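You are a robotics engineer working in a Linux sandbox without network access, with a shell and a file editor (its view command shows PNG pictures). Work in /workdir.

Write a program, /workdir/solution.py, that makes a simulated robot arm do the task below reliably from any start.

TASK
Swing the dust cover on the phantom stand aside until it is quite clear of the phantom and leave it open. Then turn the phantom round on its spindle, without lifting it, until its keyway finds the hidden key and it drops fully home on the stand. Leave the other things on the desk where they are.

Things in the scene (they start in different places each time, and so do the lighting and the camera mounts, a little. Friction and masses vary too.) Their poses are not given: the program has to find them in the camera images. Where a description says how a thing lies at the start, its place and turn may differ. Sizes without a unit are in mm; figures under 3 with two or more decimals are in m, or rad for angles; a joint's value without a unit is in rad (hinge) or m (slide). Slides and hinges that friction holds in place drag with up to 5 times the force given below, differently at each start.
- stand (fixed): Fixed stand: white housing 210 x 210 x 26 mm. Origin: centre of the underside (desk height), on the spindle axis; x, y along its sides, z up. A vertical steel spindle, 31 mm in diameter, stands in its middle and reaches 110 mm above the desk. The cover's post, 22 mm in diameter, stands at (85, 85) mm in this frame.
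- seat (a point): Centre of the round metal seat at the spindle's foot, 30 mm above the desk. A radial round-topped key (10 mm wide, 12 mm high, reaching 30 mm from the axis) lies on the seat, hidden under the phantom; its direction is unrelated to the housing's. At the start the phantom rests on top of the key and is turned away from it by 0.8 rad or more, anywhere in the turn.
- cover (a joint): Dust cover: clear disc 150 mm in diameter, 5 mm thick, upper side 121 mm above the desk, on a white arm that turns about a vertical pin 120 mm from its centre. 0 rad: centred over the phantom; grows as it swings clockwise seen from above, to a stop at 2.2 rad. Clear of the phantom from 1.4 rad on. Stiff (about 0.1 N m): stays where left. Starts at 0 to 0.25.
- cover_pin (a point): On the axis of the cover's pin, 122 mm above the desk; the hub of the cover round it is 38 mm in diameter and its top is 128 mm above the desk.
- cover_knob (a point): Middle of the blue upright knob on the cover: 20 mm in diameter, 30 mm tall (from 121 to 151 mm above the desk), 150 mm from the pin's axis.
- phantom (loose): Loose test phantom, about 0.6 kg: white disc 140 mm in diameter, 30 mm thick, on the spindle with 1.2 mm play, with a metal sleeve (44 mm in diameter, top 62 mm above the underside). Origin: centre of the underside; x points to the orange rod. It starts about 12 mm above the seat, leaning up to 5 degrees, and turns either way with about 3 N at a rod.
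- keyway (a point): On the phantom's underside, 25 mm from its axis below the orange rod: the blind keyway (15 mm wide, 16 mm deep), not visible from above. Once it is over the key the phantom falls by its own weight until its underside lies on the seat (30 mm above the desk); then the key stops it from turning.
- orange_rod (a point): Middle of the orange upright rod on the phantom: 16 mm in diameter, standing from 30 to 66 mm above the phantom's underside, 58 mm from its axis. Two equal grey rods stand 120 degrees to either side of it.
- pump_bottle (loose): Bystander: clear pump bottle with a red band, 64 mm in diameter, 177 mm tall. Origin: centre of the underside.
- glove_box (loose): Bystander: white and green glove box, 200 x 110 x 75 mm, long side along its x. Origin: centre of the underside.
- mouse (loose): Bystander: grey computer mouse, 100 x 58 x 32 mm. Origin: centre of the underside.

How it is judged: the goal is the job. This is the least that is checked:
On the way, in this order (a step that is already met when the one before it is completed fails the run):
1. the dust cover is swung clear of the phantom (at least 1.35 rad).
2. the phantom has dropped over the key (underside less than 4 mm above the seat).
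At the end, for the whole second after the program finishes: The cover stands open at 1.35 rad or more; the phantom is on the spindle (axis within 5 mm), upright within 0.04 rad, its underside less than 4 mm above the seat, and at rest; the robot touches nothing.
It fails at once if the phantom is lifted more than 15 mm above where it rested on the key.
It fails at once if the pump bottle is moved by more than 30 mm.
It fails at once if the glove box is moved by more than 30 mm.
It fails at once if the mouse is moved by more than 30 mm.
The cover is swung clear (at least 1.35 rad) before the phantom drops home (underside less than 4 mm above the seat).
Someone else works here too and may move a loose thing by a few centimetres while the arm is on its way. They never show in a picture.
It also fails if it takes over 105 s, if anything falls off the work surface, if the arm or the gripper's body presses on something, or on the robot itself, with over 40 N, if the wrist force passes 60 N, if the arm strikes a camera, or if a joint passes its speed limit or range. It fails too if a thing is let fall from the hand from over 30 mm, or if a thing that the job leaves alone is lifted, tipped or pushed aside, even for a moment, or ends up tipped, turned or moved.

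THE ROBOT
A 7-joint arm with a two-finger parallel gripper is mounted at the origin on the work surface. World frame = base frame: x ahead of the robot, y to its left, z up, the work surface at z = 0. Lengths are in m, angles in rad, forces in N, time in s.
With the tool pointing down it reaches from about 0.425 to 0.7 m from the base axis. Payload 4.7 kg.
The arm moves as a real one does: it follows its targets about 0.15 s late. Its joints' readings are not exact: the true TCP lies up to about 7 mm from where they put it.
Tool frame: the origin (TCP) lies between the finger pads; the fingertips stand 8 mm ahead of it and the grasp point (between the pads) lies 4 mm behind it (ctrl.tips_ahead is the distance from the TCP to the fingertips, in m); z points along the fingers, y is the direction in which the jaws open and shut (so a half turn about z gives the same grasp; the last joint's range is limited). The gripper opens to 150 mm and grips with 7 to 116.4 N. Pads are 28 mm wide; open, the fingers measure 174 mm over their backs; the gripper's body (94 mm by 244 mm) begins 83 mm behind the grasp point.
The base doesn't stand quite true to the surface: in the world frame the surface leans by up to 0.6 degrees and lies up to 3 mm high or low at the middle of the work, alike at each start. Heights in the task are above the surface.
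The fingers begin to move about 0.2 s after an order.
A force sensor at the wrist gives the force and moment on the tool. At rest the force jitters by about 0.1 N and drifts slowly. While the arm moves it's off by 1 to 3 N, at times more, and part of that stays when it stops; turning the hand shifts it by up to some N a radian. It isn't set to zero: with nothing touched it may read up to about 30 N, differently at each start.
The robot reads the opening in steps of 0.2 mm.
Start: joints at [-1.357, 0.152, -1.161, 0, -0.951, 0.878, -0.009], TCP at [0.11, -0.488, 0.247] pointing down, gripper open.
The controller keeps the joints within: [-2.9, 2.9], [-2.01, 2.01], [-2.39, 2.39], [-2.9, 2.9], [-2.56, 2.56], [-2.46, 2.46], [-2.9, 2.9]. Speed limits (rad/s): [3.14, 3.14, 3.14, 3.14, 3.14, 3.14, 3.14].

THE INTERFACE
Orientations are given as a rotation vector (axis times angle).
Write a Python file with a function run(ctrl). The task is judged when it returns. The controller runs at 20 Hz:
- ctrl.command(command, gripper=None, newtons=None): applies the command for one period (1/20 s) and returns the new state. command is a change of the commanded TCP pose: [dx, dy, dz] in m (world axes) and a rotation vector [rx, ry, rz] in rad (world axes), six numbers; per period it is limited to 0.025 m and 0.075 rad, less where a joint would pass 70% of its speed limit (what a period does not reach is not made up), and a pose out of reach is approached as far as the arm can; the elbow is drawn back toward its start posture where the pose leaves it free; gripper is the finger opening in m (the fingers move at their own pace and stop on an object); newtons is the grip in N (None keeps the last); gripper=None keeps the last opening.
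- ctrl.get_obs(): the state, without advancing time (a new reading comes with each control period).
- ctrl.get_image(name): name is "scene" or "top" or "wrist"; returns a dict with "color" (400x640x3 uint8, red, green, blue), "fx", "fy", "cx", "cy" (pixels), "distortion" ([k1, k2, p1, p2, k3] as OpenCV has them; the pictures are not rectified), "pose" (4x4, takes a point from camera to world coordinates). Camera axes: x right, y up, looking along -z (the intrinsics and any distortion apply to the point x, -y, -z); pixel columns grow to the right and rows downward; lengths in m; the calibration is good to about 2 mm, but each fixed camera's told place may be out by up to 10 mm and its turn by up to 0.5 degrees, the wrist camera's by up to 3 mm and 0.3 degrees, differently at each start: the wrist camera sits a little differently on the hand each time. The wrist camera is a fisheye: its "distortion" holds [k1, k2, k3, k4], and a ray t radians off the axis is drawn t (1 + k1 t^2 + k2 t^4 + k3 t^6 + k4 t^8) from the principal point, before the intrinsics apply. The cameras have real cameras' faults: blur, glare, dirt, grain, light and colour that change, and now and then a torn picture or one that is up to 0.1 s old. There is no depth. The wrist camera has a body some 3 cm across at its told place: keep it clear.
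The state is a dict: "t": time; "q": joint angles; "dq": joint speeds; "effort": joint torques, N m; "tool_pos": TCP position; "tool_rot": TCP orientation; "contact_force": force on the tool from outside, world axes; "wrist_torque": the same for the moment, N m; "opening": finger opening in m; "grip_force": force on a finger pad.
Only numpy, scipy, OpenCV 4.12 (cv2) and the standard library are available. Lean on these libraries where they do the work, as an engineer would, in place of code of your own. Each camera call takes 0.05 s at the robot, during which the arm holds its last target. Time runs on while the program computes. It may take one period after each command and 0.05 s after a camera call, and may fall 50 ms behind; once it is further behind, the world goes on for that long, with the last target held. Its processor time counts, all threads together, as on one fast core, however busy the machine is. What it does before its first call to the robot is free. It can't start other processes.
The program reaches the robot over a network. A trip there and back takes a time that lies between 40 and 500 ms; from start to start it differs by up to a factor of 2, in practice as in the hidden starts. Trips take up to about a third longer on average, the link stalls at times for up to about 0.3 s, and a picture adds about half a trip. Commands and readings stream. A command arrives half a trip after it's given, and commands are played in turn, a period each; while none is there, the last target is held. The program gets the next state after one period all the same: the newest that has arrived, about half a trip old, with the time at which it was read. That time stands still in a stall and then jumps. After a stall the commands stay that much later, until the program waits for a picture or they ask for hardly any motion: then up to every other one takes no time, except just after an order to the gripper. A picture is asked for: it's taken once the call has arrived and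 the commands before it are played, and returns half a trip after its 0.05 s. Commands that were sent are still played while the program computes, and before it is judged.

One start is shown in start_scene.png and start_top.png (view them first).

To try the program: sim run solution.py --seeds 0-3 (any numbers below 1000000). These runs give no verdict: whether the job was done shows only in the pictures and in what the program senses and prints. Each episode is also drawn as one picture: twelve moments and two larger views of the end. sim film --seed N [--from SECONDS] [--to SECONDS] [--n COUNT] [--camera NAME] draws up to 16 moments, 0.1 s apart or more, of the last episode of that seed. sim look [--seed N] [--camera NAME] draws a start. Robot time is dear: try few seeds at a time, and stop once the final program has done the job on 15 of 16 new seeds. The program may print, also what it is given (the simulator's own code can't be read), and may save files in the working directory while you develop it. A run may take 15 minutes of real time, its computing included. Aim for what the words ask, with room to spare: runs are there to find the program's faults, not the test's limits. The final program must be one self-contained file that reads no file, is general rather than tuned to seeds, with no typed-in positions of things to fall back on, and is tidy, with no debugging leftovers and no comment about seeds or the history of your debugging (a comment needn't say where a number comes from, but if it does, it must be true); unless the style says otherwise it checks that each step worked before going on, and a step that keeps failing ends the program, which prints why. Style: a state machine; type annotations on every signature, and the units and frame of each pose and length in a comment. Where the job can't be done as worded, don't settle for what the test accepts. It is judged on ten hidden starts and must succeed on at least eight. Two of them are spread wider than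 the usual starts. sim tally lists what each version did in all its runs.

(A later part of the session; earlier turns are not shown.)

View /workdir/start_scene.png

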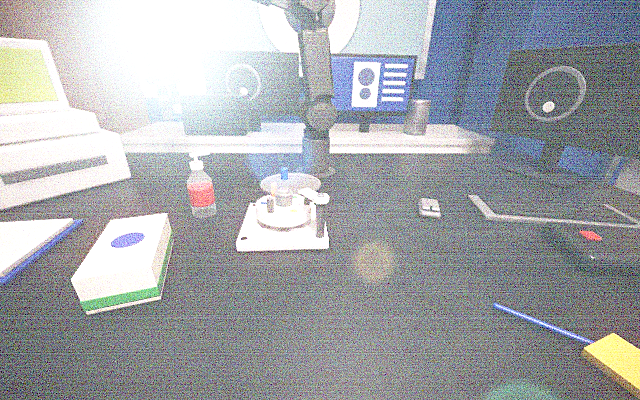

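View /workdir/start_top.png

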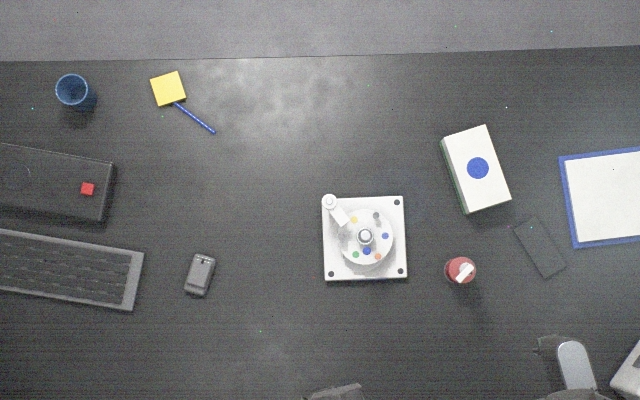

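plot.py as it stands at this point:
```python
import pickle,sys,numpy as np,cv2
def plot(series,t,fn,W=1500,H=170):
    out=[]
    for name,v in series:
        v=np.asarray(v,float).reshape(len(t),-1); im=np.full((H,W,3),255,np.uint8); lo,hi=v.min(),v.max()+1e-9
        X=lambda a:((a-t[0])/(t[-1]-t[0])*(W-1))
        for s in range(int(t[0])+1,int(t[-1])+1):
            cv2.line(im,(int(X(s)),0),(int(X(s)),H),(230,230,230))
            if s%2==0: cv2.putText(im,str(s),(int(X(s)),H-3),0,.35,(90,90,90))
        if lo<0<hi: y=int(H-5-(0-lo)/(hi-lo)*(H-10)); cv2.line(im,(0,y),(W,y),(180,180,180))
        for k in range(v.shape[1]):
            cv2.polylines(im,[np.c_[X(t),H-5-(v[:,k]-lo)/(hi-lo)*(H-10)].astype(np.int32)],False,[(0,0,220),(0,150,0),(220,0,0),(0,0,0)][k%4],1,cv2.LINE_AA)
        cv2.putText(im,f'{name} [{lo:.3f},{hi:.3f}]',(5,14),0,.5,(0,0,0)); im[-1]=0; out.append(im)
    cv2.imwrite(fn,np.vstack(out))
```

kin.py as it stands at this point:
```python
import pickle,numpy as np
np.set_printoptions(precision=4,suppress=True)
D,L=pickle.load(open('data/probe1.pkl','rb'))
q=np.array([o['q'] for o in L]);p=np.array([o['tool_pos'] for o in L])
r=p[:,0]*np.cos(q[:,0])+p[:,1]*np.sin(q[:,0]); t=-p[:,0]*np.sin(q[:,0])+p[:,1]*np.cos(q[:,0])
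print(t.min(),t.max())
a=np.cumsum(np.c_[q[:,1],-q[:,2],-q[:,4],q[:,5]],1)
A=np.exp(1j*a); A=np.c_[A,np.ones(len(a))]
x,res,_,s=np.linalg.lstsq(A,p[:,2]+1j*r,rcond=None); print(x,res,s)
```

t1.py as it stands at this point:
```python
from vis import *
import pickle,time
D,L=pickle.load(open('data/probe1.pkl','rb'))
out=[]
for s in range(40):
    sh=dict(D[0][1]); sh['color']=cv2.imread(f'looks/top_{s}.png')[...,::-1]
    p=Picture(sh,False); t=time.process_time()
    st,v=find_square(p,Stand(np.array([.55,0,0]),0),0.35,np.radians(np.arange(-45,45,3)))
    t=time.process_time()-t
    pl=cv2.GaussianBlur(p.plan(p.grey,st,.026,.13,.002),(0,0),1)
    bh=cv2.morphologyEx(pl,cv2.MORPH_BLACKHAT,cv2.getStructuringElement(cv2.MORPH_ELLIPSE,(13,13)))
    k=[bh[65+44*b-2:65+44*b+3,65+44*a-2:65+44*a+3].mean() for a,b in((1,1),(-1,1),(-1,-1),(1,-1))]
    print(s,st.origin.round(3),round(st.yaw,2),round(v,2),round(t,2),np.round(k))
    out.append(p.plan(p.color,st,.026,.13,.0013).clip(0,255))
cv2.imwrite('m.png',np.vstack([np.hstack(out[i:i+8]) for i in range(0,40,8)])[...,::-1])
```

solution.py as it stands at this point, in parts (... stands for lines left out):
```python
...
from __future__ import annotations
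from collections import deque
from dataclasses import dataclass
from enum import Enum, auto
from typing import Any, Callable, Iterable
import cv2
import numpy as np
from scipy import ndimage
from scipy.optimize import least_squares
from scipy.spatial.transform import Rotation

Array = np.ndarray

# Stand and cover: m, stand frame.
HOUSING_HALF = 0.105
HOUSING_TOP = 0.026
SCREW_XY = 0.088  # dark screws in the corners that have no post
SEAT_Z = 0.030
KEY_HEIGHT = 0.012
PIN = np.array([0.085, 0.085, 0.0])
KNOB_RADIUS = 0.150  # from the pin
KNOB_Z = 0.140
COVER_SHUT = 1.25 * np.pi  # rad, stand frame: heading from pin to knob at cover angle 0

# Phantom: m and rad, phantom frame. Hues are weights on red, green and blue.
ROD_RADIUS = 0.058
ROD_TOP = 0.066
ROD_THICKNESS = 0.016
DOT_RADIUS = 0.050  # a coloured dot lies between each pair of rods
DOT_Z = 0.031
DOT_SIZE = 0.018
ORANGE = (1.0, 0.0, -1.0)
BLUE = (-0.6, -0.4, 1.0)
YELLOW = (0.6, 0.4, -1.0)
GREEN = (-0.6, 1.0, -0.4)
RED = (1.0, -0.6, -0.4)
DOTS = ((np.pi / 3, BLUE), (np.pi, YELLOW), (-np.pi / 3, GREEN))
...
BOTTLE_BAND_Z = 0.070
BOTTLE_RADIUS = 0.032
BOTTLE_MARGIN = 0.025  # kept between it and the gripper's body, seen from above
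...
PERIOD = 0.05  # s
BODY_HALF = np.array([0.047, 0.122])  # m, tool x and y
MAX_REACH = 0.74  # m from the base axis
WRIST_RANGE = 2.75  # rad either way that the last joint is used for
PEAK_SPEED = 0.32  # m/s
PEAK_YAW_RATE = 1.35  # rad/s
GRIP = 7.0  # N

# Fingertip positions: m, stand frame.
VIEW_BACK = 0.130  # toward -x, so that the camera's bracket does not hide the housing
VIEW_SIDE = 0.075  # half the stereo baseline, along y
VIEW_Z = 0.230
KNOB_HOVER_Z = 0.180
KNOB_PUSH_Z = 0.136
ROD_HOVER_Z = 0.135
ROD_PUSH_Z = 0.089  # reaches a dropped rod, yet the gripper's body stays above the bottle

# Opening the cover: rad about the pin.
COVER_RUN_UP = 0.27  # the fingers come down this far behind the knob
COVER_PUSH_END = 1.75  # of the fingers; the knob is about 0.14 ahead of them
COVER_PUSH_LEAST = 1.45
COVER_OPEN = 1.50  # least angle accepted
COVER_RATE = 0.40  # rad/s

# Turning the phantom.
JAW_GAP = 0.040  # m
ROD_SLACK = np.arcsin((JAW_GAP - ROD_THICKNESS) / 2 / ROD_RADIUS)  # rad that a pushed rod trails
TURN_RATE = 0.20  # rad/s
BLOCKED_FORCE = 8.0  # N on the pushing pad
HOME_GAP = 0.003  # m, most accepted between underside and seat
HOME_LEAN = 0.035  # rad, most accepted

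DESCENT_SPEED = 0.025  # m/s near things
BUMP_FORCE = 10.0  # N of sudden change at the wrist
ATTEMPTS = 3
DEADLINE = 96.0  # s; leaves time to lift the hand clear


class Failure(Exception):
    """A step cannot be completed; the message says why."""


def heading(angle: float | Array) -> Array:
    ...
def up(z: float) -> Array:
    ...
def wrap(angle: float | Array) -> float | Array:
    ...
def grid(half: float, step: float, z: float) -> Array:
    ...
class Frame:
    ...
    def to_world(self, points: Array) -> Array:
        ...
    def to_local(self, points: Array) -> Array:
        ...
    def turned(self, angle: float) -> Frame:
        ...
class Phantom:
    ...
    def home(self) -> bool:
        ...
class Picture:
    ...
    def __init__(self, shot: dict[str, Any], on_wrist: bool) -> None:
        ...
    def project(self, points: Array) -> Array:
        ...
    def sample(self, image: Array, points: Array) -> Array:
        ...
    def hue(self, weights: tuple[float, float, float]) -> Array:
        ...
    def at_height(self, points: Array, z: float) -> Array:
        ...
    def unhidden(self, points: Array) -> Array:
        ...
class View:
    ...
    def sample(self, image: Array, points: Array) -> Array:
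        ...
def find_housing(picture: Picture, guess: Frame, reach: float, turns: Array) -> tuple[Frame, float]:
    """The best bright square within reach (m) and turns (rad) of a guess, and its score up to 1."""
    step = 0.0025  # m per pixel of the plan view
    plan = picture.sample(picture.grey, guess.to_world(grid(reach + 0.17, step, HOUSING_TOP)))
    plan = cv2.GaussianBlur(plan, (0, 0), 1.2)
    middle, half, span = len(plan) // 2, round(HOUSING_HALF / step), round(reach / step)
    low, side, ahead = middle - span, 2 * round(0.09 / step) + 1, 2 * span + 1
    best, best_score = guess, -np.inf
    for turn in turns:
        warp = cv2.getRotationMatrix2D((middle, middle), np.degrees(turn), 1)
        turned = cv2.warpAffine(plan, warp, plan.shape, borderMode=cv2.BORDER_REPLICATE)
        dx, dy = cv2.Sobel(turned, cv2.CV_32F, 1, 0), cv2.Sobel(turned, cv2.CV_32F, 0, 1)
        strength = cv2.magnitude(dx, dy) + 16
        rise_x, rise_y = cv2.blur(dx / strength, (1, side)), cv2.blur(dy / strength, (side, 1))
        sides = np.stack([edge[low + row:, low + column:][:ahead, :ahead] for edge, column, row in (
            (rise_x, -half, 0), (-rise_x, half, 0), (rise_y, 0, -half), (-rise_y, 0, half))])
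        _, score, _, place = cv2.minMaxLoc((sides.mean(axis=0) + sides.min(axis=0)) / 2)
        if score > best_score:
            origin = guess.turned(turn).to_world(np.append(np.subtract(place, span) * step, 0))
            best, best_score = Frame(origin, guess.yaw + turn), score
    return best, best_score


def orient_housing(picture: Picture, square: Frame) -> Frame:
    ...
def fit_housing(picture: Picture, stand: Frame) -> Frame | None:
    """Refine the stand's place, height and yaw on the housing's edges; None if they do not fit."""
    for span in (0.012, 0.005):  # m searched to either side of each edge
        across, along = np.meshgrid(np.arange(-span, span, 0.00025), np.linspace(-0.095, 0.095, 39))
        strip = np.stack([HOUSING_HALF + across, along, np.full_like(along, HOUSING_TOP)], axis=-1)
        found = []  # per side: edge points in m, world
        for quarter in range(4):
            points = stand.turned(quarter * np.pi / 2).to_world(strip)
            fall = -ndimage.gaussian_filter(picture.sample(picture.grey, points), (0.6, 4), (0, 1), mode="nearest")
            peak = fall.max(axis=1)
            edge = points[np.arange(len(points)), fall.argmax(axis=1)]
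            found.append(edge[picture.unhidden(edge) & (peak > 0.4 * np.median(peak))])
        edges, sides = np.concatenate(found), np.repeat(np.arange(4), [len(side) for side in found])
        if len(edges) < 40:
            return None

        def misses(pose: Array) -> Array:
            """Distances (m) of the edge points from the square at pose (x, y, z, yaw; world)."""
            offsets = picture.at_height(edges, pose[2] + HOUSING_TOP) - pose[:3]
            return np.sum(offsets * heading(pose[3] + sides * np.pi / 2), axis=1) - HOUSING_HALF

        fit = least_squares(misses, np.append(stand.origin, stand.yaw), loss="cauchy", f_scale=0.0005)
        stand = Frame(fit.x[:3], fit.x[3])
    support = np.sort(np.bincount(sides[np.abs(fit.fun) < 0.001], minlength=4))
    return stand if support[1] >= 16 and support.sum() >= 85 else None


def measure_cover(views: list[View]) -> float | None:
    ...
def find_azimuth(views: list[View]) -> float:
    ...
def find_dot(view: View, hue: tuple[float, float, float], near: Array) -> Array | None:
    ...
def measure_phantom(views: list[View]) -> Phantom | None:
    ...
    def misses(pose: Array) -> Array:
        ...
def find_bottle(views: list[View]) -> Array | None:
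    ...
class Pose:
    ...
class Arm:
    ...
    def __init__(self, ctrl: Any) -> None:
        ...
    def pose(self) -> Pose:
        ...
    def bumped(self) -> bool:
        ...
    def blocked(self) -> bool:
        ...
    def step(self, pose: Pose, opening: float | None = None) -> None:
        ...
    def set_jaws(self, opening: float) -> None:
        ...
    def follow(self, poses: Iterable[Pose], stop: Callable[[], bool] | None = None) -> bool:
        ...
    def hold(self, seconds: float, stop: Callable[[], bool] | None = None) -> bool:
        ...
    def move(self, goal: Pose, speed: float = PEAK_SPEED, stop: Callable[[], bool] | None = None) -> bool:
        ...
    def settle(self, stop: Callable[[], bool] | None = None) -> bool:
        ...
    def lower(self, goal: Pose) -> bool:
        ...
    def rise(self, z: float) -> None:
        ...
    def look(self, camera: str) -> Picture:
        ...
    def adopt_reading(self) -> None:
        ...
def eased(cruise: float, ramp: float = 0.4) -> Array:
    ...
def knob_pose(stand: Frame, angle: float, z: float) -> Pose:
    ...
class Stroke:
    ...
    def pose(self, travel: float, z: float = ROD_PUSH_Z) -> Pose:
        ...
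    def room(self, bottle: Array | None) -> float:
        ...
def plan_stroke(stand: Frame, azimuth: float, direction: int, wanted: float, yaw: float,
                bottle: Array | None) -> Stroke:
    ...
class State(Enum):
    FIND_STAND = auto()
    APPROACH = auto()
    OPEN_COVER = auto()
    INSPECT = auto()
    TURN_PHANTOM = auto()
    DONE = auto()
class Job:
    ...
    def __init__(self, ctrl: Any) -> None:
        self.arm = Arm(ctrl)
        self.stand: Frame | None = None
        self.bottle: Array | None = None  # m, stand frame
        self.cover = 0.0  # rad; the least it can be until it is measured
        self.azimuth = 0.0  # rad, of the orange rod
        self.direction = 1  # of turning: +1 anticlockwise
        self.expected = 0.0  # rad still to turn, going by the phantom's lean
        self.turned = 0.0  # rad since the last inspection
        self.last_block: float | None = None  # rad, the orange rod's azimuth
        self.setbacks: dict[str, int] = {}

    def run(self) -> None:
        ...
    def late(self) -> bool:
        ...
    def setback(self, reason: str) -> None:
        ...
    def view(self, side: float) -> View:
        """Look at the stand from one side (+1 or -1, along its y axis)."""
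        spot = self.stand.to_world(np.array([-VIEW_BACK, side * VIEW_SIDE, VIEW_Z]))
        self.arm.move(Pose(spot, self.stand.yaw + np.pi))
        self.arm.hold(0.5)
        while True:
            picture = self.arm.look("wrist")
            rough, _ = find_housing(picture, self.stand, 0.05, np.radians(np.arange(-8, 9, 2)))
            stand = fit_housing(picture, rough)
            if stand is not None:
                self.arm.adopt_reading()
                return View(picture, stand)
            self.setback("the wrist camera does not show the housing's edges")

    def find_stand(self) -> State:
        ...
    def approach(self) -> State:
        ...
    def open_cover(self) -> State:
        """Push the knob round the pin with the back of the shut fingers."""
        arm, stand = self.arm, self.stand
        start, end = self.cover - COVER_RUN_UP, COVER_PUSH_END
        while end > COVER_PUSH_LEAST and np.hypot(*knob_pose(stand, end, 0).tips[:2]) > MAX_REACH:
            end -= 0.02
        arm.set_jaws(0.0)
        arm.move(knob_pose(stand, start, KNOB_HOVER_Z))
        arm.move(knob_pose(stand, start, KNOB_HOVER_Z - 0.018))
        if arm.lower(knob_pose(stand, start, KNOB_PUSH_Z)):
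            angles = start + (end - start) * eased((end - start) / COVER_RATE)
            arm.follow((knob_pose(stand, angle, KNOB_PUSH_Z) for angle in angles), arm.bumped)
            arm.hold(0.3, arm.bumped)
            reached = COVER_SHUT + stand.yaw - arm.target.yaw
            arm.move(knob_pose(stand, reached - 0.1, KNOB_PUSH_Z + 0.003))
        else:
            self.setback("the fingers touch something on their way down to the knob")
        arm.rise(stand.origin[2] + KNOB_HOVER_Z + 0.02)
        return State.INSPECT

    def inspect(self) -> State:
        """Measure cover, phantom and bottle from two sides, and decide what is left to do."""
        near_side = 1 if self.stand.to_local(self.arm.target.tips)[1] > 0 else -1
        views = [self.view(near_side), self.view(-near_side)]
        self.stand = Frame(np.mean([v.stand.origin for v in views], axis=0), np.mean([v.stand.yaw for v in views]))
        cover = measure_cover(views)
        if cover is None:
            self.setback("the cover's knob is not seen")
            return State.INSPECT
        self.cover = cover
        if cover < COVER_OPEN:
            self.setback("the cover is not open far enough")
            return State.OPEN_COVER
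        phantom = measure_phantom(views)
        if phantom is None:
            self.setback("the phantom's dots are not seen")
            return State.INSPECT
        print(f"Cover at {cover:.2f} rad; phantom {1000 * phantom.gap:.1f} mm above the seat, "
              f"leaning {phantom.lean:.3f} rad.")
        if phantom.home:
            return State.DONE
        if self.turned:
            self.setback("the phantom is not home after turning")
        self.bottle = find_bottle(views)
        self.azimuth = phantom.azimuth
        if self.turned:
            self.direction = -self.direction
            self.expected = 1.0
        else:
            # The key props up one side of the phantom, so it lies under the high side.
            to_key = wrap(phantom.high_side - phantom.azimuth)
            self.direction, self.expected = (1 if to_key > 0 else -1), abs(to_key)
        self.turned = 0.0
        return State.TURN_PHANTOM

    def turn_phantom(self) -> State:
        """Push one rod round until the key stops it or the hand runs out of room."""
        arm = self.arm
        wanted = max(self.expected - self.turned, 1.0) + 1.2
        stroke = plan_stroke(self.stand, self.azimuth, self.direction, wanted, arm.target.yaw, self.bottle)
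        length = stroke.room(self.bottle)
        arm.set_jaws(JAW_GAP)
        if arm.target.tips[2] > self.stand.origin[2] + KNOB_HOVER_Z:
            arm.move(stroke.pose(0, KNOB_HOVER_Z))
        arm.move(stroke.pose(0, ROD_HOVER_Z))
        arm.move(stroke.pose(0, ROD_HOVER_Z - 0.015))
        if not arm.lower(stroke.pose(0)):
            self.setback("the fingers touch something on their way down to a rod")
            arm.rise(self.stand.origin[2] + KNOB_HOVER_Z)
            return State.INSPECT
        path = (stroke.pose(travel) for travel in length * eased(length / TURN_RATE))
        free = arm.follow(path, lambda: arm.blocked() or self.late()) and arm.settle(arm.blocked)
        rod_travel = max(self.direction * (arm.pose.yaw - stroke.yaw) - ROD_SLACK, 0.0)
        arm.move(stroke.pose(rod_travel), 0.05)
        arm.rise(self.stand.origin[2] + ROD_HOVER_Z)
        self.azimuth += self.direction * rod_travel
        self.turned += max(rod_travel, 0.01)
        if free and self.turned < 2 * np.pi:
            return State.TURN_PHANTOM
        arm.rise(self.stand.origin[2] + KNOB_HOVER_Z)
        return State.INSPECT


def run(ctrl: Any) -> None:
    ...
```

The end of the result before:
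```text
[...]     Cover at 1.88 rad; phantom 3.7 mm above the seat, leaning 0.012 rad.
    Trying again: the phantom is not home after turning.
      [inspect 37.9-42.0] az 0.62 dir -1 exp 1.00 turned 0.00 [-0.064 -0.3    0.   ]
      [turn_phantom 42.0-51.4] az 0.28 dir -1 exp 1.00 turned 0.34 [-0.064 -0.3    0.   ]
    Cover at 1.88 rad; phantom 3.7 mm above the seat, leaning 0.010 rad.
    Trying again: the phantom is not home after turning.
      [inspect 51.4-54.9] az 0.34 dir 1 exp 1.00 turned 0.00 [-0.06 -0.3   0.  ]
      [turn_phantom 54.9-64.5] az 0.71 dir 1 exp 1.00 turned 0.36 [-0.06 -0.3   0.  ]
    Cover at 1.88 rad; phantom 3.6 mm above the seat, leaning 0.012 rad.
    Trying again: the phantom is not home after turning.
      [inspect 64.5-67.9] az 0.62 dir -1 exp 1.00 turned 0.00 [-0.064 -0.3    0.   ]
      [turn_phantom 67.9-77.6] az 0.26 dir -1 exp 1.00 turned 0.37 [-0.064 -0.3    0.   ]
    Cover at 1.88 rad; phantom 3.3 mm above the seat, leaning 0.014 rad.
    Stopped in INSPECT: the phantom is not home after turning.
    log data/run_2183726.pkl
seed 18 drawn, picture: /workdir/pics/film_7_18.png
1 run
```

```bash
cd /workdir; cat > t4.py <<'E'
from solution import *
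import pickle,glob
np.set_printoptions(precision=1,suppress=True,linewidth=220)
def tri(E,P):
    A=0;b=0
    for e,x in zip(E,P):
        d=x-e;d/=np.linalg.norm(d);M=np.eye(3)-np.outer(d,d);A=A+M;b=b+M@e
    return np.linalg.solve(A,b)
def both(v,pts):
    if any(p is None for p in pts): return np.full(4,np.nan)
    a=tri([w.stand.to_local(w.picture.eye) for w in v],pts)
    b=tri([w.picture.eye for w in v],[w.stand.to_world(p) for w,p in zip(v,pts)])
    return np.r_[a,b[2]-np.mean([w.stand.origin[2] for w in v])]*1e3
tiles=[]
for f in sorted(glob.glob('data/run_*.pkl')):
    D,L,E=pickle.load(open(f,'rb')); st=Frame(*E[-1][3])
    W=[Picture(d[1],True) for d in D if d[0]=='wrist'][1:]
    V=[View(p,fit_housing(p,st)) for p in W]
    print(f)
    for i in (0,len(V)-2):
        v=V[i:i+2]; a=find_azimuth(v)
        print('  dstand',(v[0].stand.to_local(v[1].stand.origin))*1e3)
        print('  dots',*[both(v,[find_dot(w,h,.05*heading(a+at)+up(.067)) for w in v]) for at,h in DOTS])
        print('  screws',*[both(v,[find_dot(w,(-.33,-.33,-.33),np.array([x*.088,y*.088,.026])) for w in v]) for x,y in((-1,1),(-1,-1),(1,-1))])
    for w in v: tiles.append(w.sample(w.picture.color,grid(.125,.000625,.06)))
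cv2.imwrite('m.png',np.vstack([np.hstack(tiles[0::2]),np.hstack(tiles[1::2])]).clip(0,255).astype(np.uint8)[...,::-1])
E
python3 t4.py
```

View /workdir/m.png

```text
data/run_2181354.pkl
  dstand [ 0.2 -0.   0.6]
  dots [-46.9  -8.3  73.6  73.9] [ 32.7 -38.1  73.3  72.7] [19.8 46.  76.5 76.4]
  screws [-86.1  87.3  31.1  32.3] [-86.4 -88.3  30.   30.4] [ 88.4 -87.8  29.6  28.1]
  dstand [-0.1  0.3 -0.8]
  dots [-34.2  34.7  63.9  63.9] [-12.3 -48.8  62.8  62. ] [48.4 11.6 63.4 62.1]
  screws [-86.3  87.1  30.6  31.7] [-86.2 -88.2  30.   30.2] [ 87.9 -87.2  30.8  28.2]
data/run_2182184.pkl
  dstand [0.9 1.2 0.1]
  dots [ 49.5 -12.8  73.5  75.7] [-11.8  48.   74.6  77.6] [-33.8 -35.8  77.6  80.8]
  screws [-87.7  88.   30.7  35.3] [-87.5 -88.6  32.   36.3] [ 87.8 -88.   31.5  33.4]
  dstand [0.9 1.2 0.1]
  dots [ -1.5 -49.4  65.   68. ] [44.5 23.7 64.5 66.8] [-41.8  27.4  64.7  68.3]
  screws [-87.7  88.   30.2  35. ] [-87.5 -88.6  32.   36.5] [ 87.7 -87.9  32.   33.9]
data/run_2182772.pkl
  dstand [ 1.4  1.3 -0.2]
  dots [-16.5 -47.3  77.1  80.6] [51.1  7.4 72.6 74.9] [-30.1  38.5  73.2  76.9]
  screws [nan nan nan nan] [-87.2 -89.   29.2  34.6] [ 88.6 -87.7  30.6  32.7]
  dstand [ 1.5  1.2 -0.3]
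  dots [ 24.4 -45.7  64.   66.9] [31.  40.8 64.3 66.7] [-46.8   3.3  65.   68.7]
  screws [-88.1  88.4  30.6  35.3] [-87.2 -88.9  30.   34.8] [ 88.5 -87.8  30.8  33.1]
data/run_2183173.pkl
  dstand [0.5 0.9 0.3]
  dots [ 39.1 -33.1  70.3  71.8] [12.  48.8 76.5 78.4] [-45.6 -15.8  74.   76.6]
  screws [-86.7  87.7  31.1  34.9] [-86.7 -88.7  30.2  33.6] [ 88.7 -88.   29.6  30.4]
  dstand [0.6 0.9 0.2]
  dots [-48.9   2.9  64.3  67.1] [ 21.9 -46.9  63.5  65.5] [29.4 39.4 64.1 66.1]
  screws [-86.9  87.7  31.2  34.9] [-86.8 -88.8  30.4  33.8] [ 88.8 -88.1  29.5  30.9]
data/run_2183726.pkl
  dstand [ 0.9  1.3 -0.5]
  dots [ 43.2 -27.3  75.3  78. ] [ 5.4 51.  76.6 79.4] [-43.4 -21.   71.6  75.3]
  screws [-87.5  88.5  30.9  35.4] [-87.3 -88.6  30.5  35.4] [ 88.9 -87.9  30.1  32.8]
  dstand [ 1.1  0.9 -0.8]
  dots [ 9.5 50.3 64.8 66.6] [-46.4 -16.   63.9  66.9] [ 38.7 -31.4  63.9  65.9]
  screws [-87.3  88.4  31.2  34.5] [-87.2 -88.4  30.5  34.7] [ 88.5 -87.8  30.7  32.4]
```

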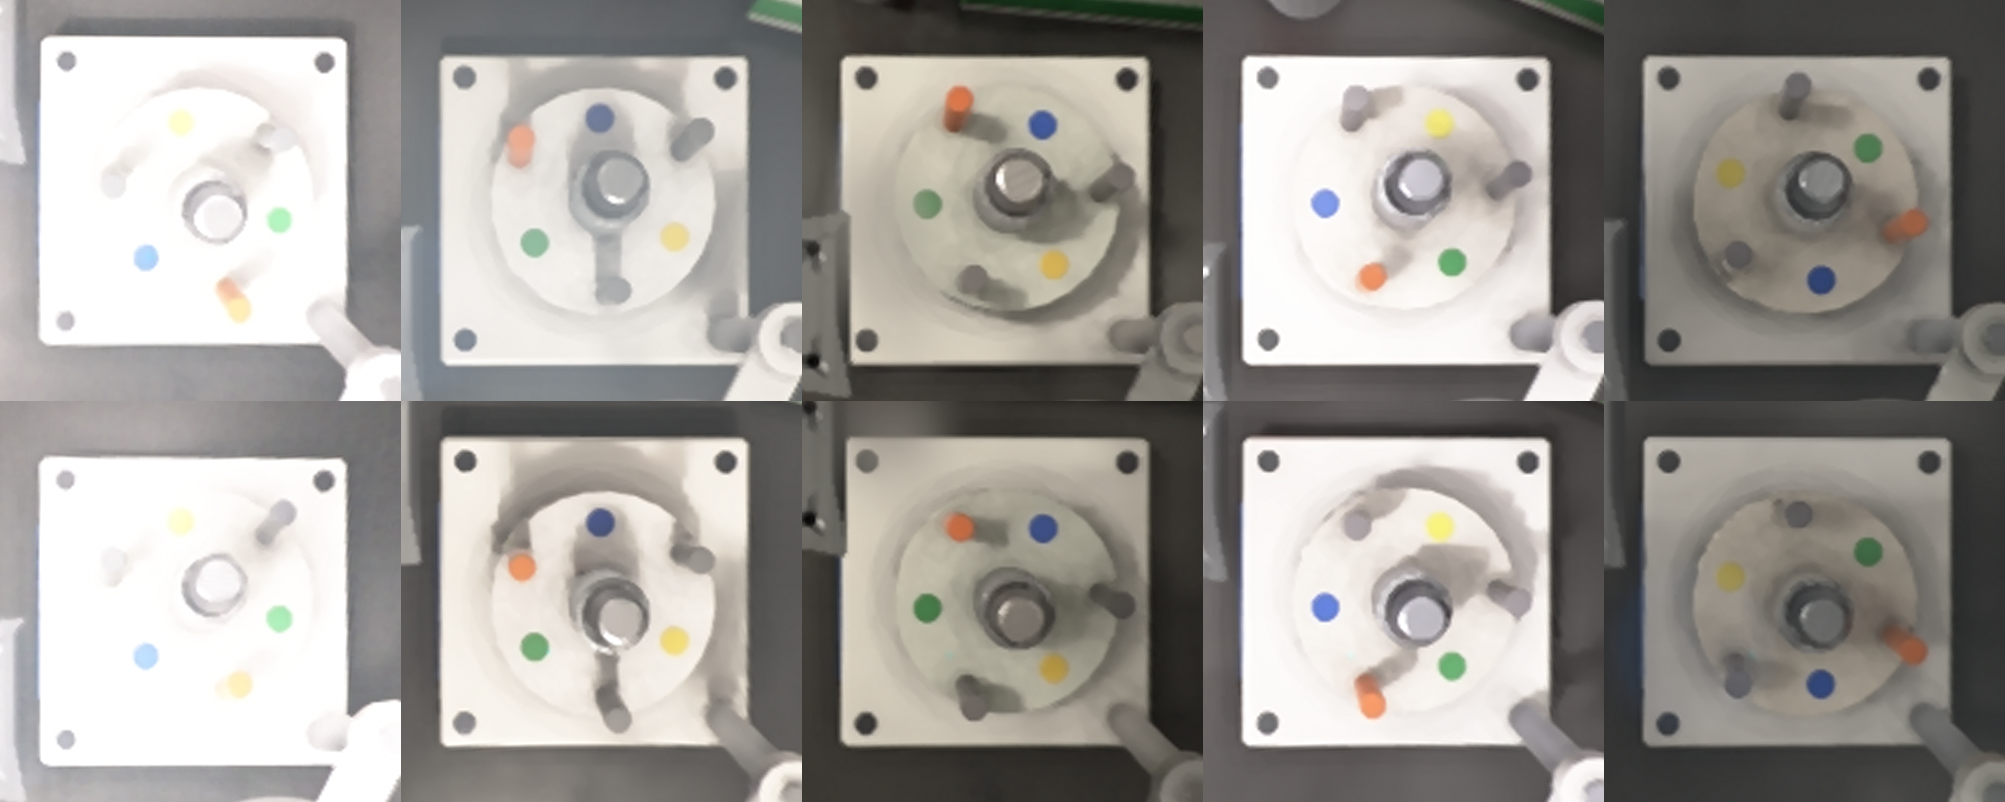

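```bash
cd /workdir; for s in $(seq 40 119); do f=$(sim look --seed $s --camera wrist | sed 's/picture: //'); mv $f looks/wrist_$s.png; done; python3 -c "
import cv2,numpy as np,pickle,glob
im=[]
for i in range(40,120):
    a=cv2.imread(f'looks/wrist_{i}.png')[:280,40:400]; a=cv2.resize(a,(200,156),interpolation=cv2.INTER_AREA); cv2.putText(a,str(i),(120,60),0,.6,(0,0,255),2); im.append(a)
cv2.imwrite('m.png',np.vstack([np.hstack(im[i:i+10]) for i in range(0,80,10)]))
from plot import *
S=[]
for f in sorted(glob.glob('data/run_*.pkl')):
    D,L,E=pickle.load(open(f,'rb')); g=np.array([2*o['grip_force'] for o in L]); S.append((f,np.pad(g,(0,1700))[:1000]))
plot(S,np.arange(1000)/20,'m2.png')
"
```

View /workdir/m.png

View /workdir/m2.png

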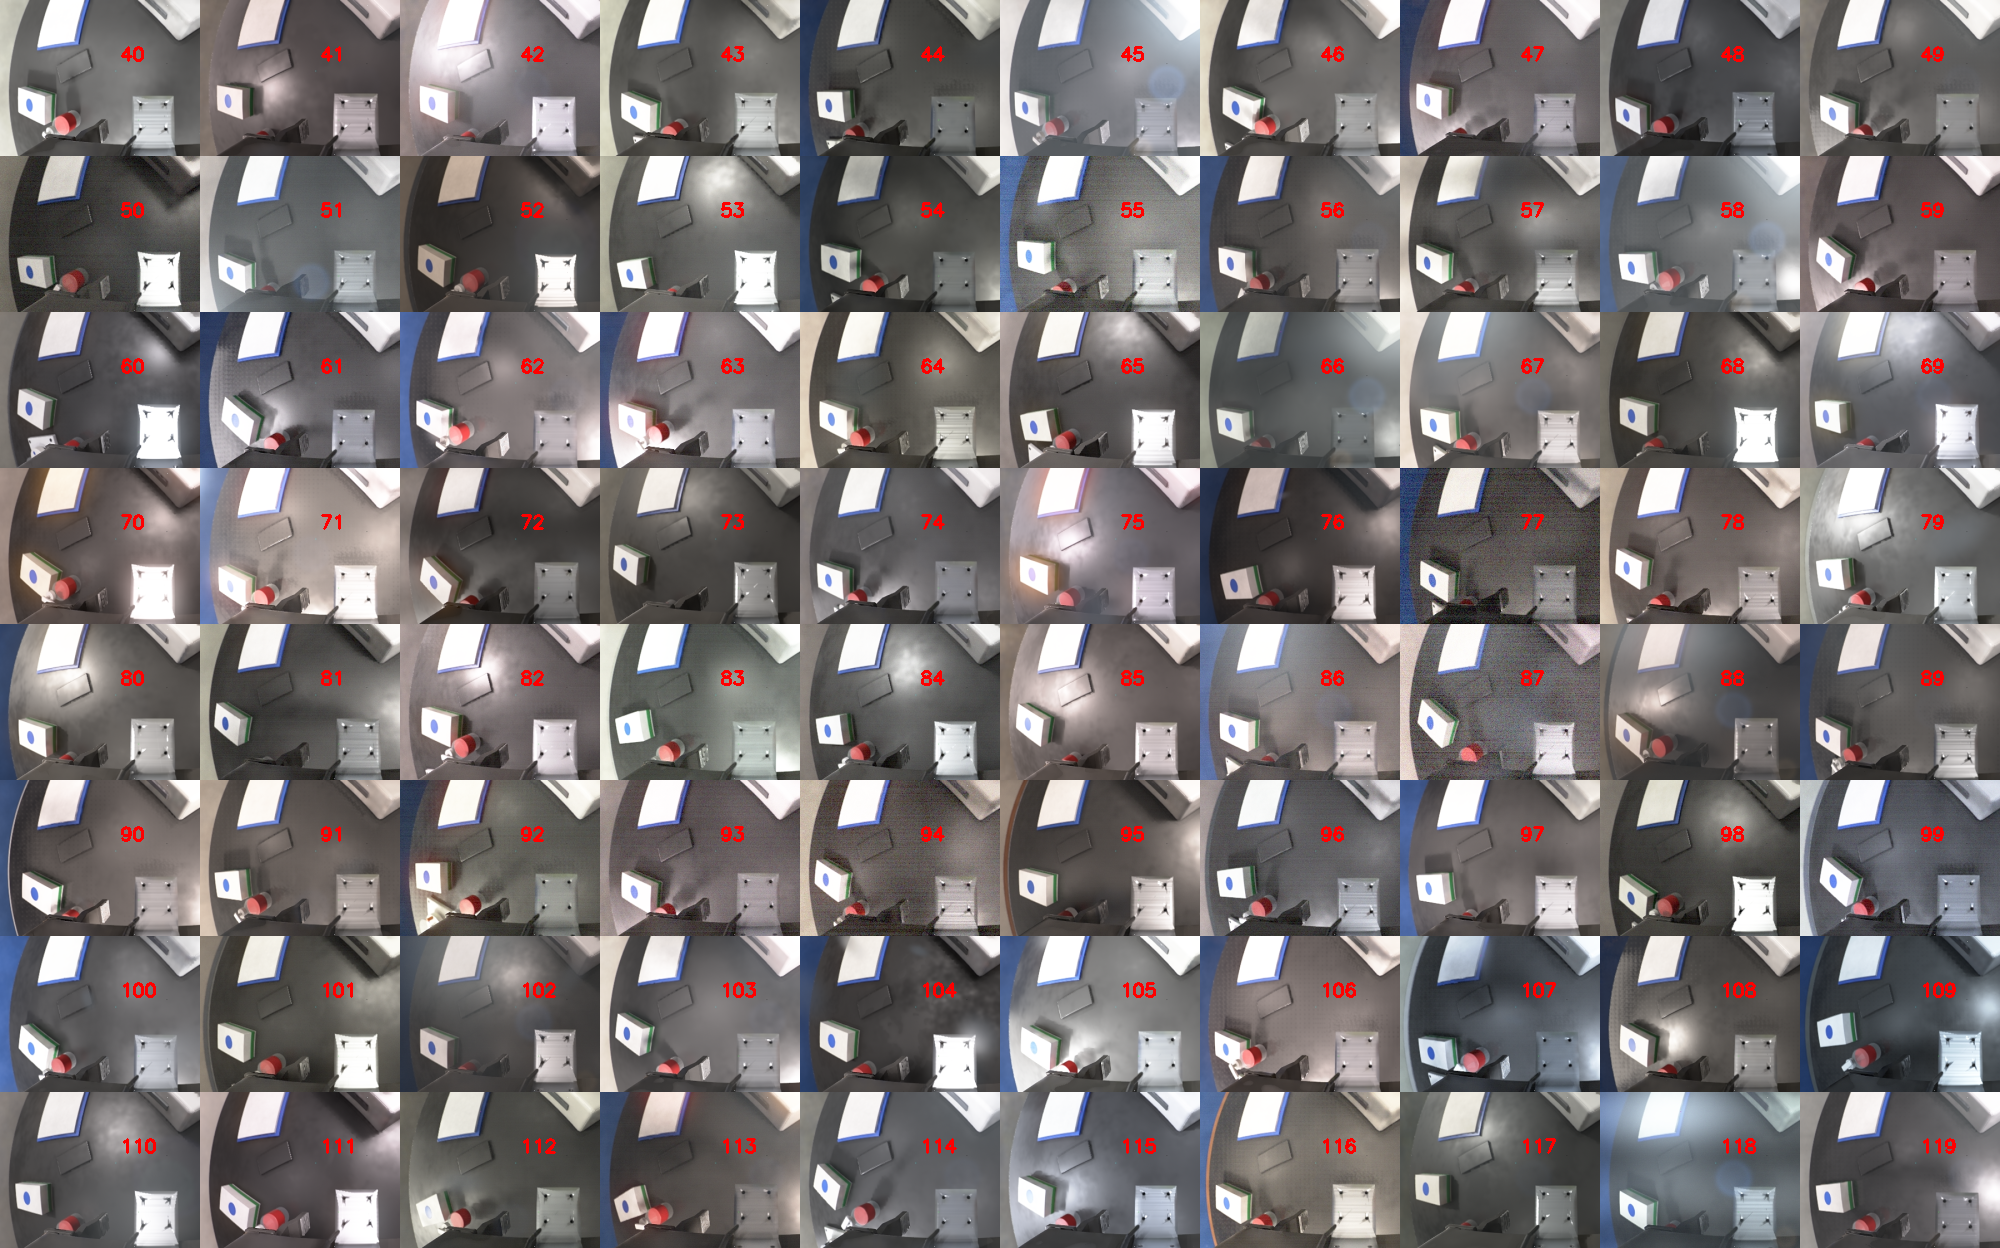

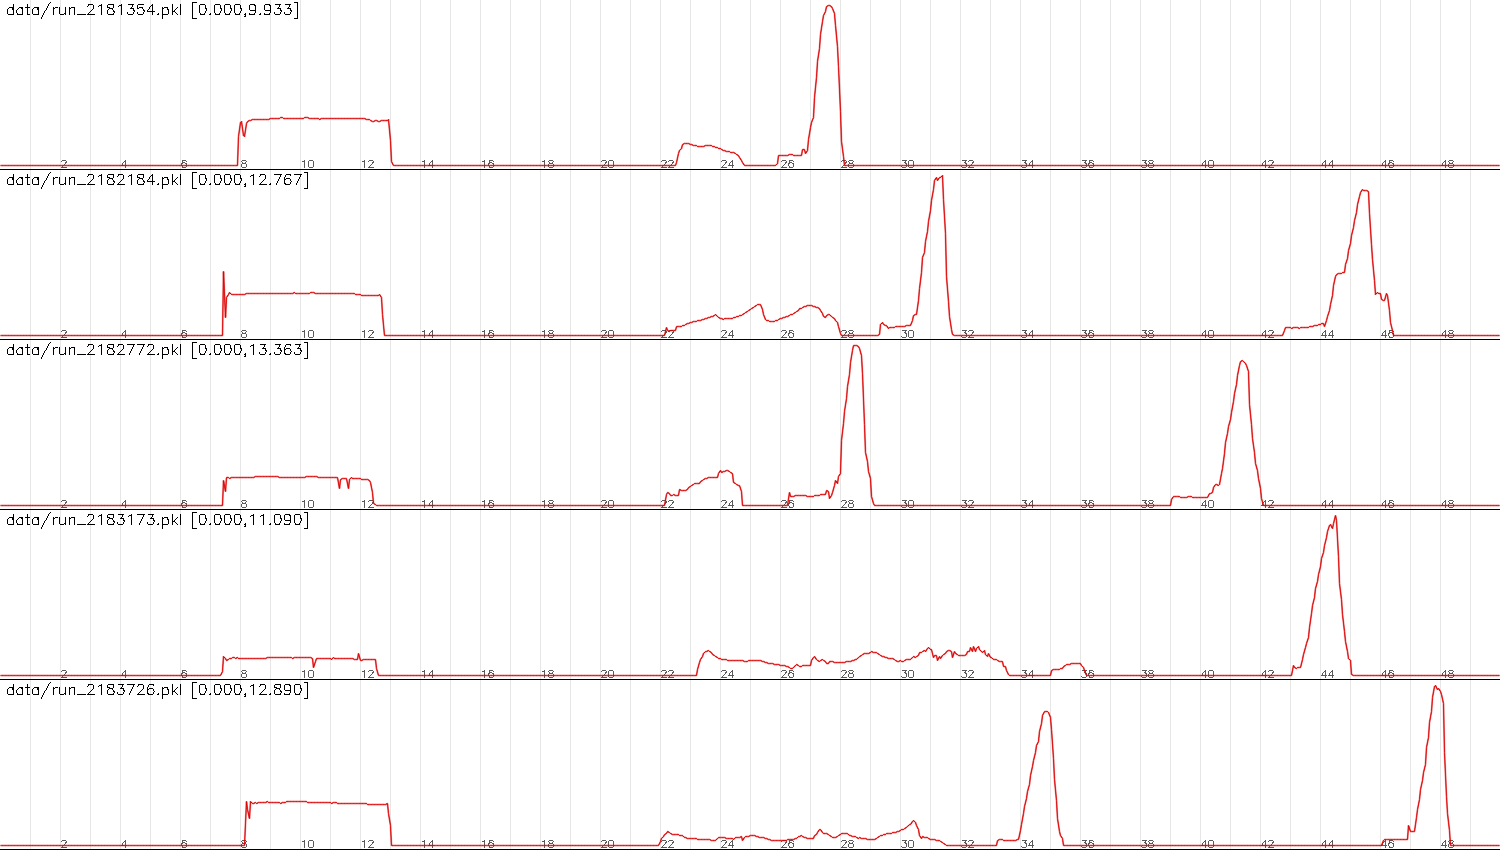

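```bash
cd /workdir; python3 - <<'E'
s=open('solution.py').read()
def rep(a,b,n=1):
    global s
    assert s.count(a)>=1,a
    s=s.replace(a,b)
rep("HOUSING_TOP = 0.026\n","HOUSING_TOP = 0.026\nHOUSING_OUTLINE_Z = 0.022  # height of its outline as seen from above\n")
rep("DOT_Z = 0.031","DOT_Z = 0.030")
rep("grid(reach + 0.17, step, HOUSING_TOP)","grid(reach + 0.17, step, HOUSING_OUTLINE_Z)")
rep("np.full_like(along, HOUSING_TOP)","np.full_like(along, HOUSING_OUTLINE_Z)")
rep("pose[2] + HOUSING_TOP","pose[2] + HOUSING_OUTLINE_Z")
rep("""KNOB_HOVER_Z = 0.180
KNOB_PUSH_Z = 0.136
ROD_HOVER_Z = 0.135
ROD_PUSH_Z = 0.089 ""","""TRAVEL_Z = 0.185  # clear of everything on the stand
KNOB_ABOVE_Z = 0.162  # the slow descent starts here
KNOB_PUSH_Z = 0.136
ROD_TRAVEL_Z = 0.135  # for changing rods
ROD_ABOVE_Z = 0.120
ROD_PUSH_Z = 0.088 """)
rep("KNOB_HOVER_Z - 0.018","KNOB_ABOVE_Z"); rep("KNOB_HOVER_Z + 0.02","TRAVEL_Z"); rep("KNOB_HOVER_Z","TRAVEL_Z")
rep("ROD_HOVER_Z - 0.015","ROD_ABOVE_Z"); rep("ROD_HOVER_Z","ROD_TRAVEL_Z")
rep("BLOCKED_FORCE = 8.0","BLOCKED_FORCE = 7.0")
rep("DEADLINE = 96.0","DEADLINE = 94.0")
rep("        self.last_block: float | None = None  # rad, the orange rod's azimuth\n","")
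rep('''        """Look at the stand from one side (+1 or -1, along its y axis)."""
        spot = self.stand.to_world(np.array([-VIEW_BACK, side * VIEW_SIDE, VIEW_Z]))
        self.arm.move(Pose(spot, self.stand.yaw + np.pi))
        self.arm.hold(0.5)
        while True:
            picture''','''        """Look at the stand from one side (+1 or -1, along its y axis)."""
        while True:
            # Each setback changes the viewpoint a little, which moves glare and dirt off the stand.
            variant = sum(self.setbacks.values()) % 3
            spot = np.array([-VIEW_BACK, side * VIEW_SIDE, VIEW_Z]) + variant * VIEW_SHIFT
            self.arm.move(Pose(self.stand.to_world(spot), self.stand.yaw + np.pi + (0.0, 0.2, -0.2)[variant]))
            self.arm.hold(0.5)
            picture''')
rep("VIEW_Z = 0.230\n","VIEW_Z = 0.230\nVIEW_SHIFT = np.array([-0.008, 0.0, 0.015])\n")
rep('''        if self.turned:
            self.direction = -self.direction
            self.expected = 1.0
''','''        if self.turned and (self.turned < 0.4 or phantom.gap < KEY_HEIGHT / 2):
            # Wedged, or caught part of the way down: turning back frees it.
            self.direction, self.expected = -self.direction, 0.0
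''')
rep("if arm.target.tips[2] > self.stand.origin[2] + TRAVEL_Z:","if not self.turned:")
open('solution.py','w').write(s)
E
for s in $(seq 40 139); do f=$(sim look --seed $s --camera top | sed 's/picture: //'); mv $f looks/top_$s.png; done
cat > t5.py <<'E'
from solution import *
import pickle,glob
D,L=pickle.load(open('data/probe1.pkl','rb'))
R=[]
for s in range(140):
    sh=dict(D[0][1]); sh['color']=cv2.imread(f'looks/top_{s}.png')[...,::-1]
    p=Picture(sh,False); sq,v=find_housing(p,Frame(np.array([.55,0,0]),0),.3,np.radians(np.arange(-45,45,3)))
    patch = grid(0.014, 0.002, HOUSING_TOP) + [SCREW_XY, SCREW_XY, 0]; d=[]
    for q in range(4):
        c=cv2.GaussianBlur(p.sample(p.grey,sq.turned(q*np.pi/2).to_world(patch)),(0,0),1.5); d.append(np.percentile(c,75)-c[4:-4,4:-4].min())
    R.append((s,v,d[0]/min(d[1:]),*sq.origin[:2],sq.yaw,*d))
R=np.array(R); np.set_printoptions(precision=2,suppress=True,linewidth=200)
print(R[np.argsort(R[:,1])[:4]]);print(R[np.argsort(-R[:,2])[:8]]); print(R.min(0),R.max(0))
E
python3 t5.py
cat > t6.py <<'E'
from solution import *
import pickle,glob,sys
rng=np.random.default_rng(0)
def tear(a):
    a=a.copy(); r=rng.integers(60,160); a[r:]=np.roll(a[r:],rng.choice([-12,-5,3,8]),1); return a
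deg={'none':lambda a:a,'noise20':lambda a:a+rng.normal(0,20,a.shape),'gain1.5':lambda a:a*1.5+10,'haze':lambda a:a*.35+140+rng.normal(0,3,a.shape),'blur2':lambda a:cv2.GaussianBlur(a,(0,0),2),'dark':lambda a:a*.3+rng.normal(0,5,a.shape),'tear':tear}
for f in sorted(glob.glob('data/run_*.pkl'))[int(sys.argv[1]):]:
    D,L,E=pickle.load(open(f,'rb')); st=Frame(*E[-1][3]); W=[d[1] for d in D if d[0]=='wrist'][1:]
    print(f)
    for n,fn in deg.items():
        print(f'  {n:8}',end='')
        for pair in (W[:2],W[-2:]):
            P=[Picture(dict(w,color=fn(w['color'].astype(np.float32)).clip(0,255).astype(np.uint8)),True) for w in pair]
            S=[fit_housing(p,find_housing(p,st,.05,np.radians(np.arange(-8,9,2)))[0]) for p in P]
            if None in S: print('| no housing'.ljust(62),end=''); continue
            v=[View(p,s) for p,s in zip(P,S)]; ph=measure_phantom(v); c=measure_cover(v); b=find_bottle(v)
            print(f"| z{1e3*S[0].origin[2]:5.1f} {1e3*S[1].origin[2]:5.1f} cov {c and round(c,2)} {ph and f'az{ph.azimuth:.2f} gap{ph.gap*1e3:.1f} ln{ph.lean:.3f} hs{ph.high_side:.1f}'} {None if b is None else (b[:2]*100).round()}".ljust(72),end='')
        print()
E
python3 t6.py 0
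```

```text
[[ 32.     0.83   0.25   0.49  -0.02  -0.1   18.32  73.93  74.19  73.3 ]
 [ 64.     0.84   0.01   0.5    0.1   -0.1    0.37  40.96  56.15  49.84]
 [ 11.     0.84   0.     0.43  -0.05  -0.31   0.    70.36  35.35  23.2 ]
 [ 44.     0.84   0.6    0.57  -0.08   0.37  67.58 146.32 111.95 141.55]]
[[120.     0.88   0.81   0.54  -0.15   0.16  64.79  79.93 124.63 134.  ]
 [ 70.     0.87   0.77   0.5   -0.07   0.37  71.46 111.72  92.64 116.47]
 [121.     0.87   0.77   0.56  -0.06   0.1   81.05 106.74 105.45 122.38]
 [139.     0.88   0.74   0.57  -0.1   -0.26  69.11 130.34 127.86  93.55]
 [114.     0.86   0.7    0.63  -0.09   0.16  74.36 117.83 105.55 126.13]
 [ 42.     0.91   0.7    0.62   0.07   0.16  77.2  111.84 128.37 109.88]
 [124.     0.88   0.69   0.6   -0.05   0.21  76.33 135.5  110.12 123.76]
 [ 60.     0.86   0.69   0.56  -0.16   0.37  66.65 107.09  96.92 115.9 ]]
[ 0.    0.83  0.    0.41 -0.16 -0.31  0.   18.65 35.35 23.2 ] [139.     0.93   0.81   0.64   0.18   0.37  81.73 159.74 152.92 153.99]
data/run_2181354.pkl
  none    | z -1.0  -0.4 cov 1.89 az2.26 gap9.4 ln0.068 hs1.9 None                | z  0.1  -0.7 cov 1.88 az1.30 gap-1.3 ln0.027 hs2.8 None               
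  noise20 | z -1.0  -0.1 cov 1.89 az2.26 gap9.4 ln0.080 hs1.7 None                | z  0.5  -0.6 cov 1.88 az1.30 gap-1.9 ln0.030 hs2.8 None               
  gain1.5 | z  2.3   2.7 cov None None None                                       | z  1.6   2.3 cov None None None                                       
  haze    | z -1.1  -0.4 cov 1.89 az2.25 gap9.6 ln0.060 hs2.0 None                | z  0.1  -0.7 cov 1.88 az1.30 gap-1.4 ln0.028 hs2.6 None               
  blur2   | z -1.5  -1.0 cov 1.89 az2.26 gap9.6 ln0.072 hs1.9 None                | z -0.9  -1.3 cov 1.88 az1.30 gap-0.8 ln0.034 hs2.6 None               
  dark    | z -1.2  -0.4 cov 1.89 az2.25 gap10.0 ln0.061 hs1.7 None               | z  0.0  -0.8 cov 1.88 az1.30 gap-0.3 ln0.035 hs2.7 None               
  tear    | z -1.0  -3.5 cov 1.87 None [ -9. -30.]                                | no housing                                                  
data/run_2182184.pkl
  none    | z -3.9  -3.7 cov 1.9 az4.98 gap11.3 ln0.052 hs-2.7 [  4. -19.]        | z -4.0  -3.8 cov 1.9 az3.62 gap0.7 ln0.016 hs-2.3 [  4. -19.]         
  noise20 | z -3.5  -3.2 cov 1.89 az4.98 gap11.7 ln0.046 hs-2.5 [  4. -19.]       | z -3.6  -3.1 cov 1.89 az3.62 gap-0.5 ln0.003 hs-0.1 [  4. -19.]       
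  gain1.5 | z -1.3  -1.3 cov 1.88 az4.98 gap9.9 ln0.069 hs-2.8 [  4. -18.]        | z -0.7  -1.1 cov 1.88 az3.62 gap-1.2 ln0.016 hs-2.8 [  4. -18.]       
  haze    | z -3.8  -3.6 cov 1.89 az4.98 gap11.6 ln0.056 hs-2.7 [  4. -19.]       | z -3.9  -3.9 cov 1.9 az3.63 gap1.0 ln0.013 hs3.0 [  4. -19.]          
  blur2   | z -3.7  -4.2 cov 1.9 az4.98 gap10.8 ln0.045 hs-2.8 [  4. -19.]        | z -3.6  -4.0 cov 1.9 az3.62 gap-0.2 ln0.007 hs-2.6 [  4. -19.]        
  dark    | z -3.6  -3.3 cov 1.9 az4.98 gap10.6 ln0.037 hs-3.1 [  4. -19.]        | z -4.0  -3.6 cov 1.9 az3.62 gap1.3 ln0.030 hs-2.9 [  4. -19.]         
  tear    | z -4.2  -4.7 cov 1.89 az4.98 gap11.4 ln0.047 hs-2.8 [  4. -19.]       | no housing                                                  
data/run_2182772.pkl
  none    | z -4.9  -5.0 cov 1.9 az3.30 gap10.7 ln0.049 hs-2.0 [ -8. -18.]        | z -4.9  -5.2 cov 1.9 az4.11 gap0.4 ln0.017 hs2.9 [ -8. -18.]          
  noise20 | z -4.8  -5.1 cov 1.9 az3.30 gap10.7 ln0.051 hs-1.5 [ -8. -18.]        | z -4.6  -5.2 cov 1.9 az4.11 gap-0.3 ln0.006 hs-0.6 [ -8. -18.]        
  gain1.5 | z -3.7  -3.9 cov 1.9 az3.30 gap9.9 ln0.058 hs-2.3 [ -8. -18.]         | z -3.4  -4.2 cov 1.9 az4.11 gap-0.7 ln0.016 hs2.7 [ -8. -18.]         
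  haze    | z -5.0  -4.8 cov 1.9 az3.30 gap10.5 ln0.047 hs-1.9 [ -8. -18.]        | z -4.9  -5.0 cov 1.9 az4.11 gap0.5 ln0.024 hs3.1 [ -8. -18.]          
  blur2   | z -5.6  -5.4 cov 1.9 az3.30 gap10.5 ln0.047 hs-1.8 [ -8. -18.]        | z -5.5  -5.4 cov 1.9 az4.11 gap-0.3 ln0.012 hs2.8 [ -8. -18.]         
  dark    | z -4.8  -5.0 cov 1.89 az3.30 gap10.3 ln0.069 hs-2.0 [ -8. -18.]       | z -4.7  -5.2 cov 1.89 az4.11 gap0.4 ln0.011 hs-0.1 [ -8. -18.]        
  tear    | z-11.5  -5.2 cov 1.93 None [ -9. -18.]                                | z -5.2  -5.7 cov 1.9 None [ -8. -17.]                                 
data/run_2183173.pkl
  none    | z -4.6  -4.3 cov 1.91 az4.51 gap9.6 ln0.073 hs2.1 [ -6. -16.]         | z -4.9  -4.7 cov 1.91 az2.01 gap-0.2 ln0.012 hs2.7 [ -6. -16.]        
  noise20 | z -4.4  -4.4 cov 1.91 az4.51 gap9.3 ln0.076 hs2.1 [ -6. -16.]         | z -4.9  -4.5 cov 1.91 az2.01 gap-0.3 ln0.022 hs1.4 [ -6. -16.]        
  gain1.5 | z -2.2  -1.6 cov 1.91 az4.51 gap7.9 ln0.079 hs2.2 [ -6. -14.]         | z -2.9  -1.6 cov 1.9 az2.01 gap-2.1 ln0.039 hs2.6 [ -6. -15.]         
  haze    | z -4.5  -4.2 cov 1.91 az4.51 gap9.7 ln0.072 hs2.1 [ -6. -16.]         | z -5.0  -4.6 cov 1.9 az2.01 gap-0.3 ln0.017 hs2.5 [ -6. -16.]         
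  blur2   | z -5.0  -4.9 cov 1.91 az4.51 gap9.2 ln0.070 hs2.0 [ -6. -16.]         | z -5.4  -5.1 cov 1.91 az2.01 gap-0.6 ln0.010 hs2.6 [ -6. -16.]        
  dark    | z -4.5  -4.5 cov 1.91 az4.51 gap9.4 ln0.075 hs1.8 [ -6. -16.]         | z -5.1  -4.8 cov 1.91 az2.01 gap-0.3 ln0.017 hs2.2 [ -6. -16.]        
  tear    | z -3.4  -4.8 cov 1.91 az4.51 gap8.3 ln0.064 hs1.9 [ -6. -16.]         | no housing                                                  
data/run_2183726.pkl
  none    | z -2.2  -2.8 cov 1.88 az4.64 gap11.0 ln0.058 hs0.7 [ -6. -30.]        | z -1.7  -2.5 cov 1.88 az0.35 gap0.3 ln0.014 hs1.6 [ -6. -30.]         
  noise20 | z -2.2  -2.9 cov 1.89 az4.64 gap11.4 ln0.079 hs0.9 [ -6. -30.]        | z -1.7  -2.7 cov 1.88 az0.34 gap1.4 ln0.030 hs2.6 [ -6. -30.]         
  gain1.5 | z -1.9  -2.7 cov 1.88 az4.64 gap10.8 ln0.058 hs0.8 [ -6. -30.]        | z -1.4  -2.5 cov 1.88 az0.35 gap0.1 ln0.015 hs1.6 [ -6. -30.]         
  haze    | z -2.1  -2.6 cov 1.88 az4.64 gap11.2 ln0.055 hs0.8 [ -6. -30.]        | z -1.6  -2.5 cov 1.88 az0.35 gap0.2 ln0.019 hs1.0 [ -6. -30.]         
  blur2   | z -2.5  -2.9 cov 1.88 az4.64 gap10.7 ln0.058 hs0.8 [ -6. -30.]        | z -2.6  -3.1 cov 1.88 az0.34 gap0.0 ln0.017 hs1.3 [ -6. -30.]         
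  dark    | z -1.9  -2.8 cov 1.88 az4.64 gap11.7 ln0.040 hs0.7 [ -6. -30.]        | z -1.9  -2.4 cov 1.88 az0.34 gap0.7 ln0.015 hs0.1 [ -6. -30.]         
  tear    | z -8.9  -2.5 cov 1.88 az4.64 gap17.9 ln0.034 hs1.7 [ -6. -30.]        | z  0.4  -2.7 cov 1.89 az0.34 gap-1.1 ln0.015 hs1.2 [ -6. -30.]
```

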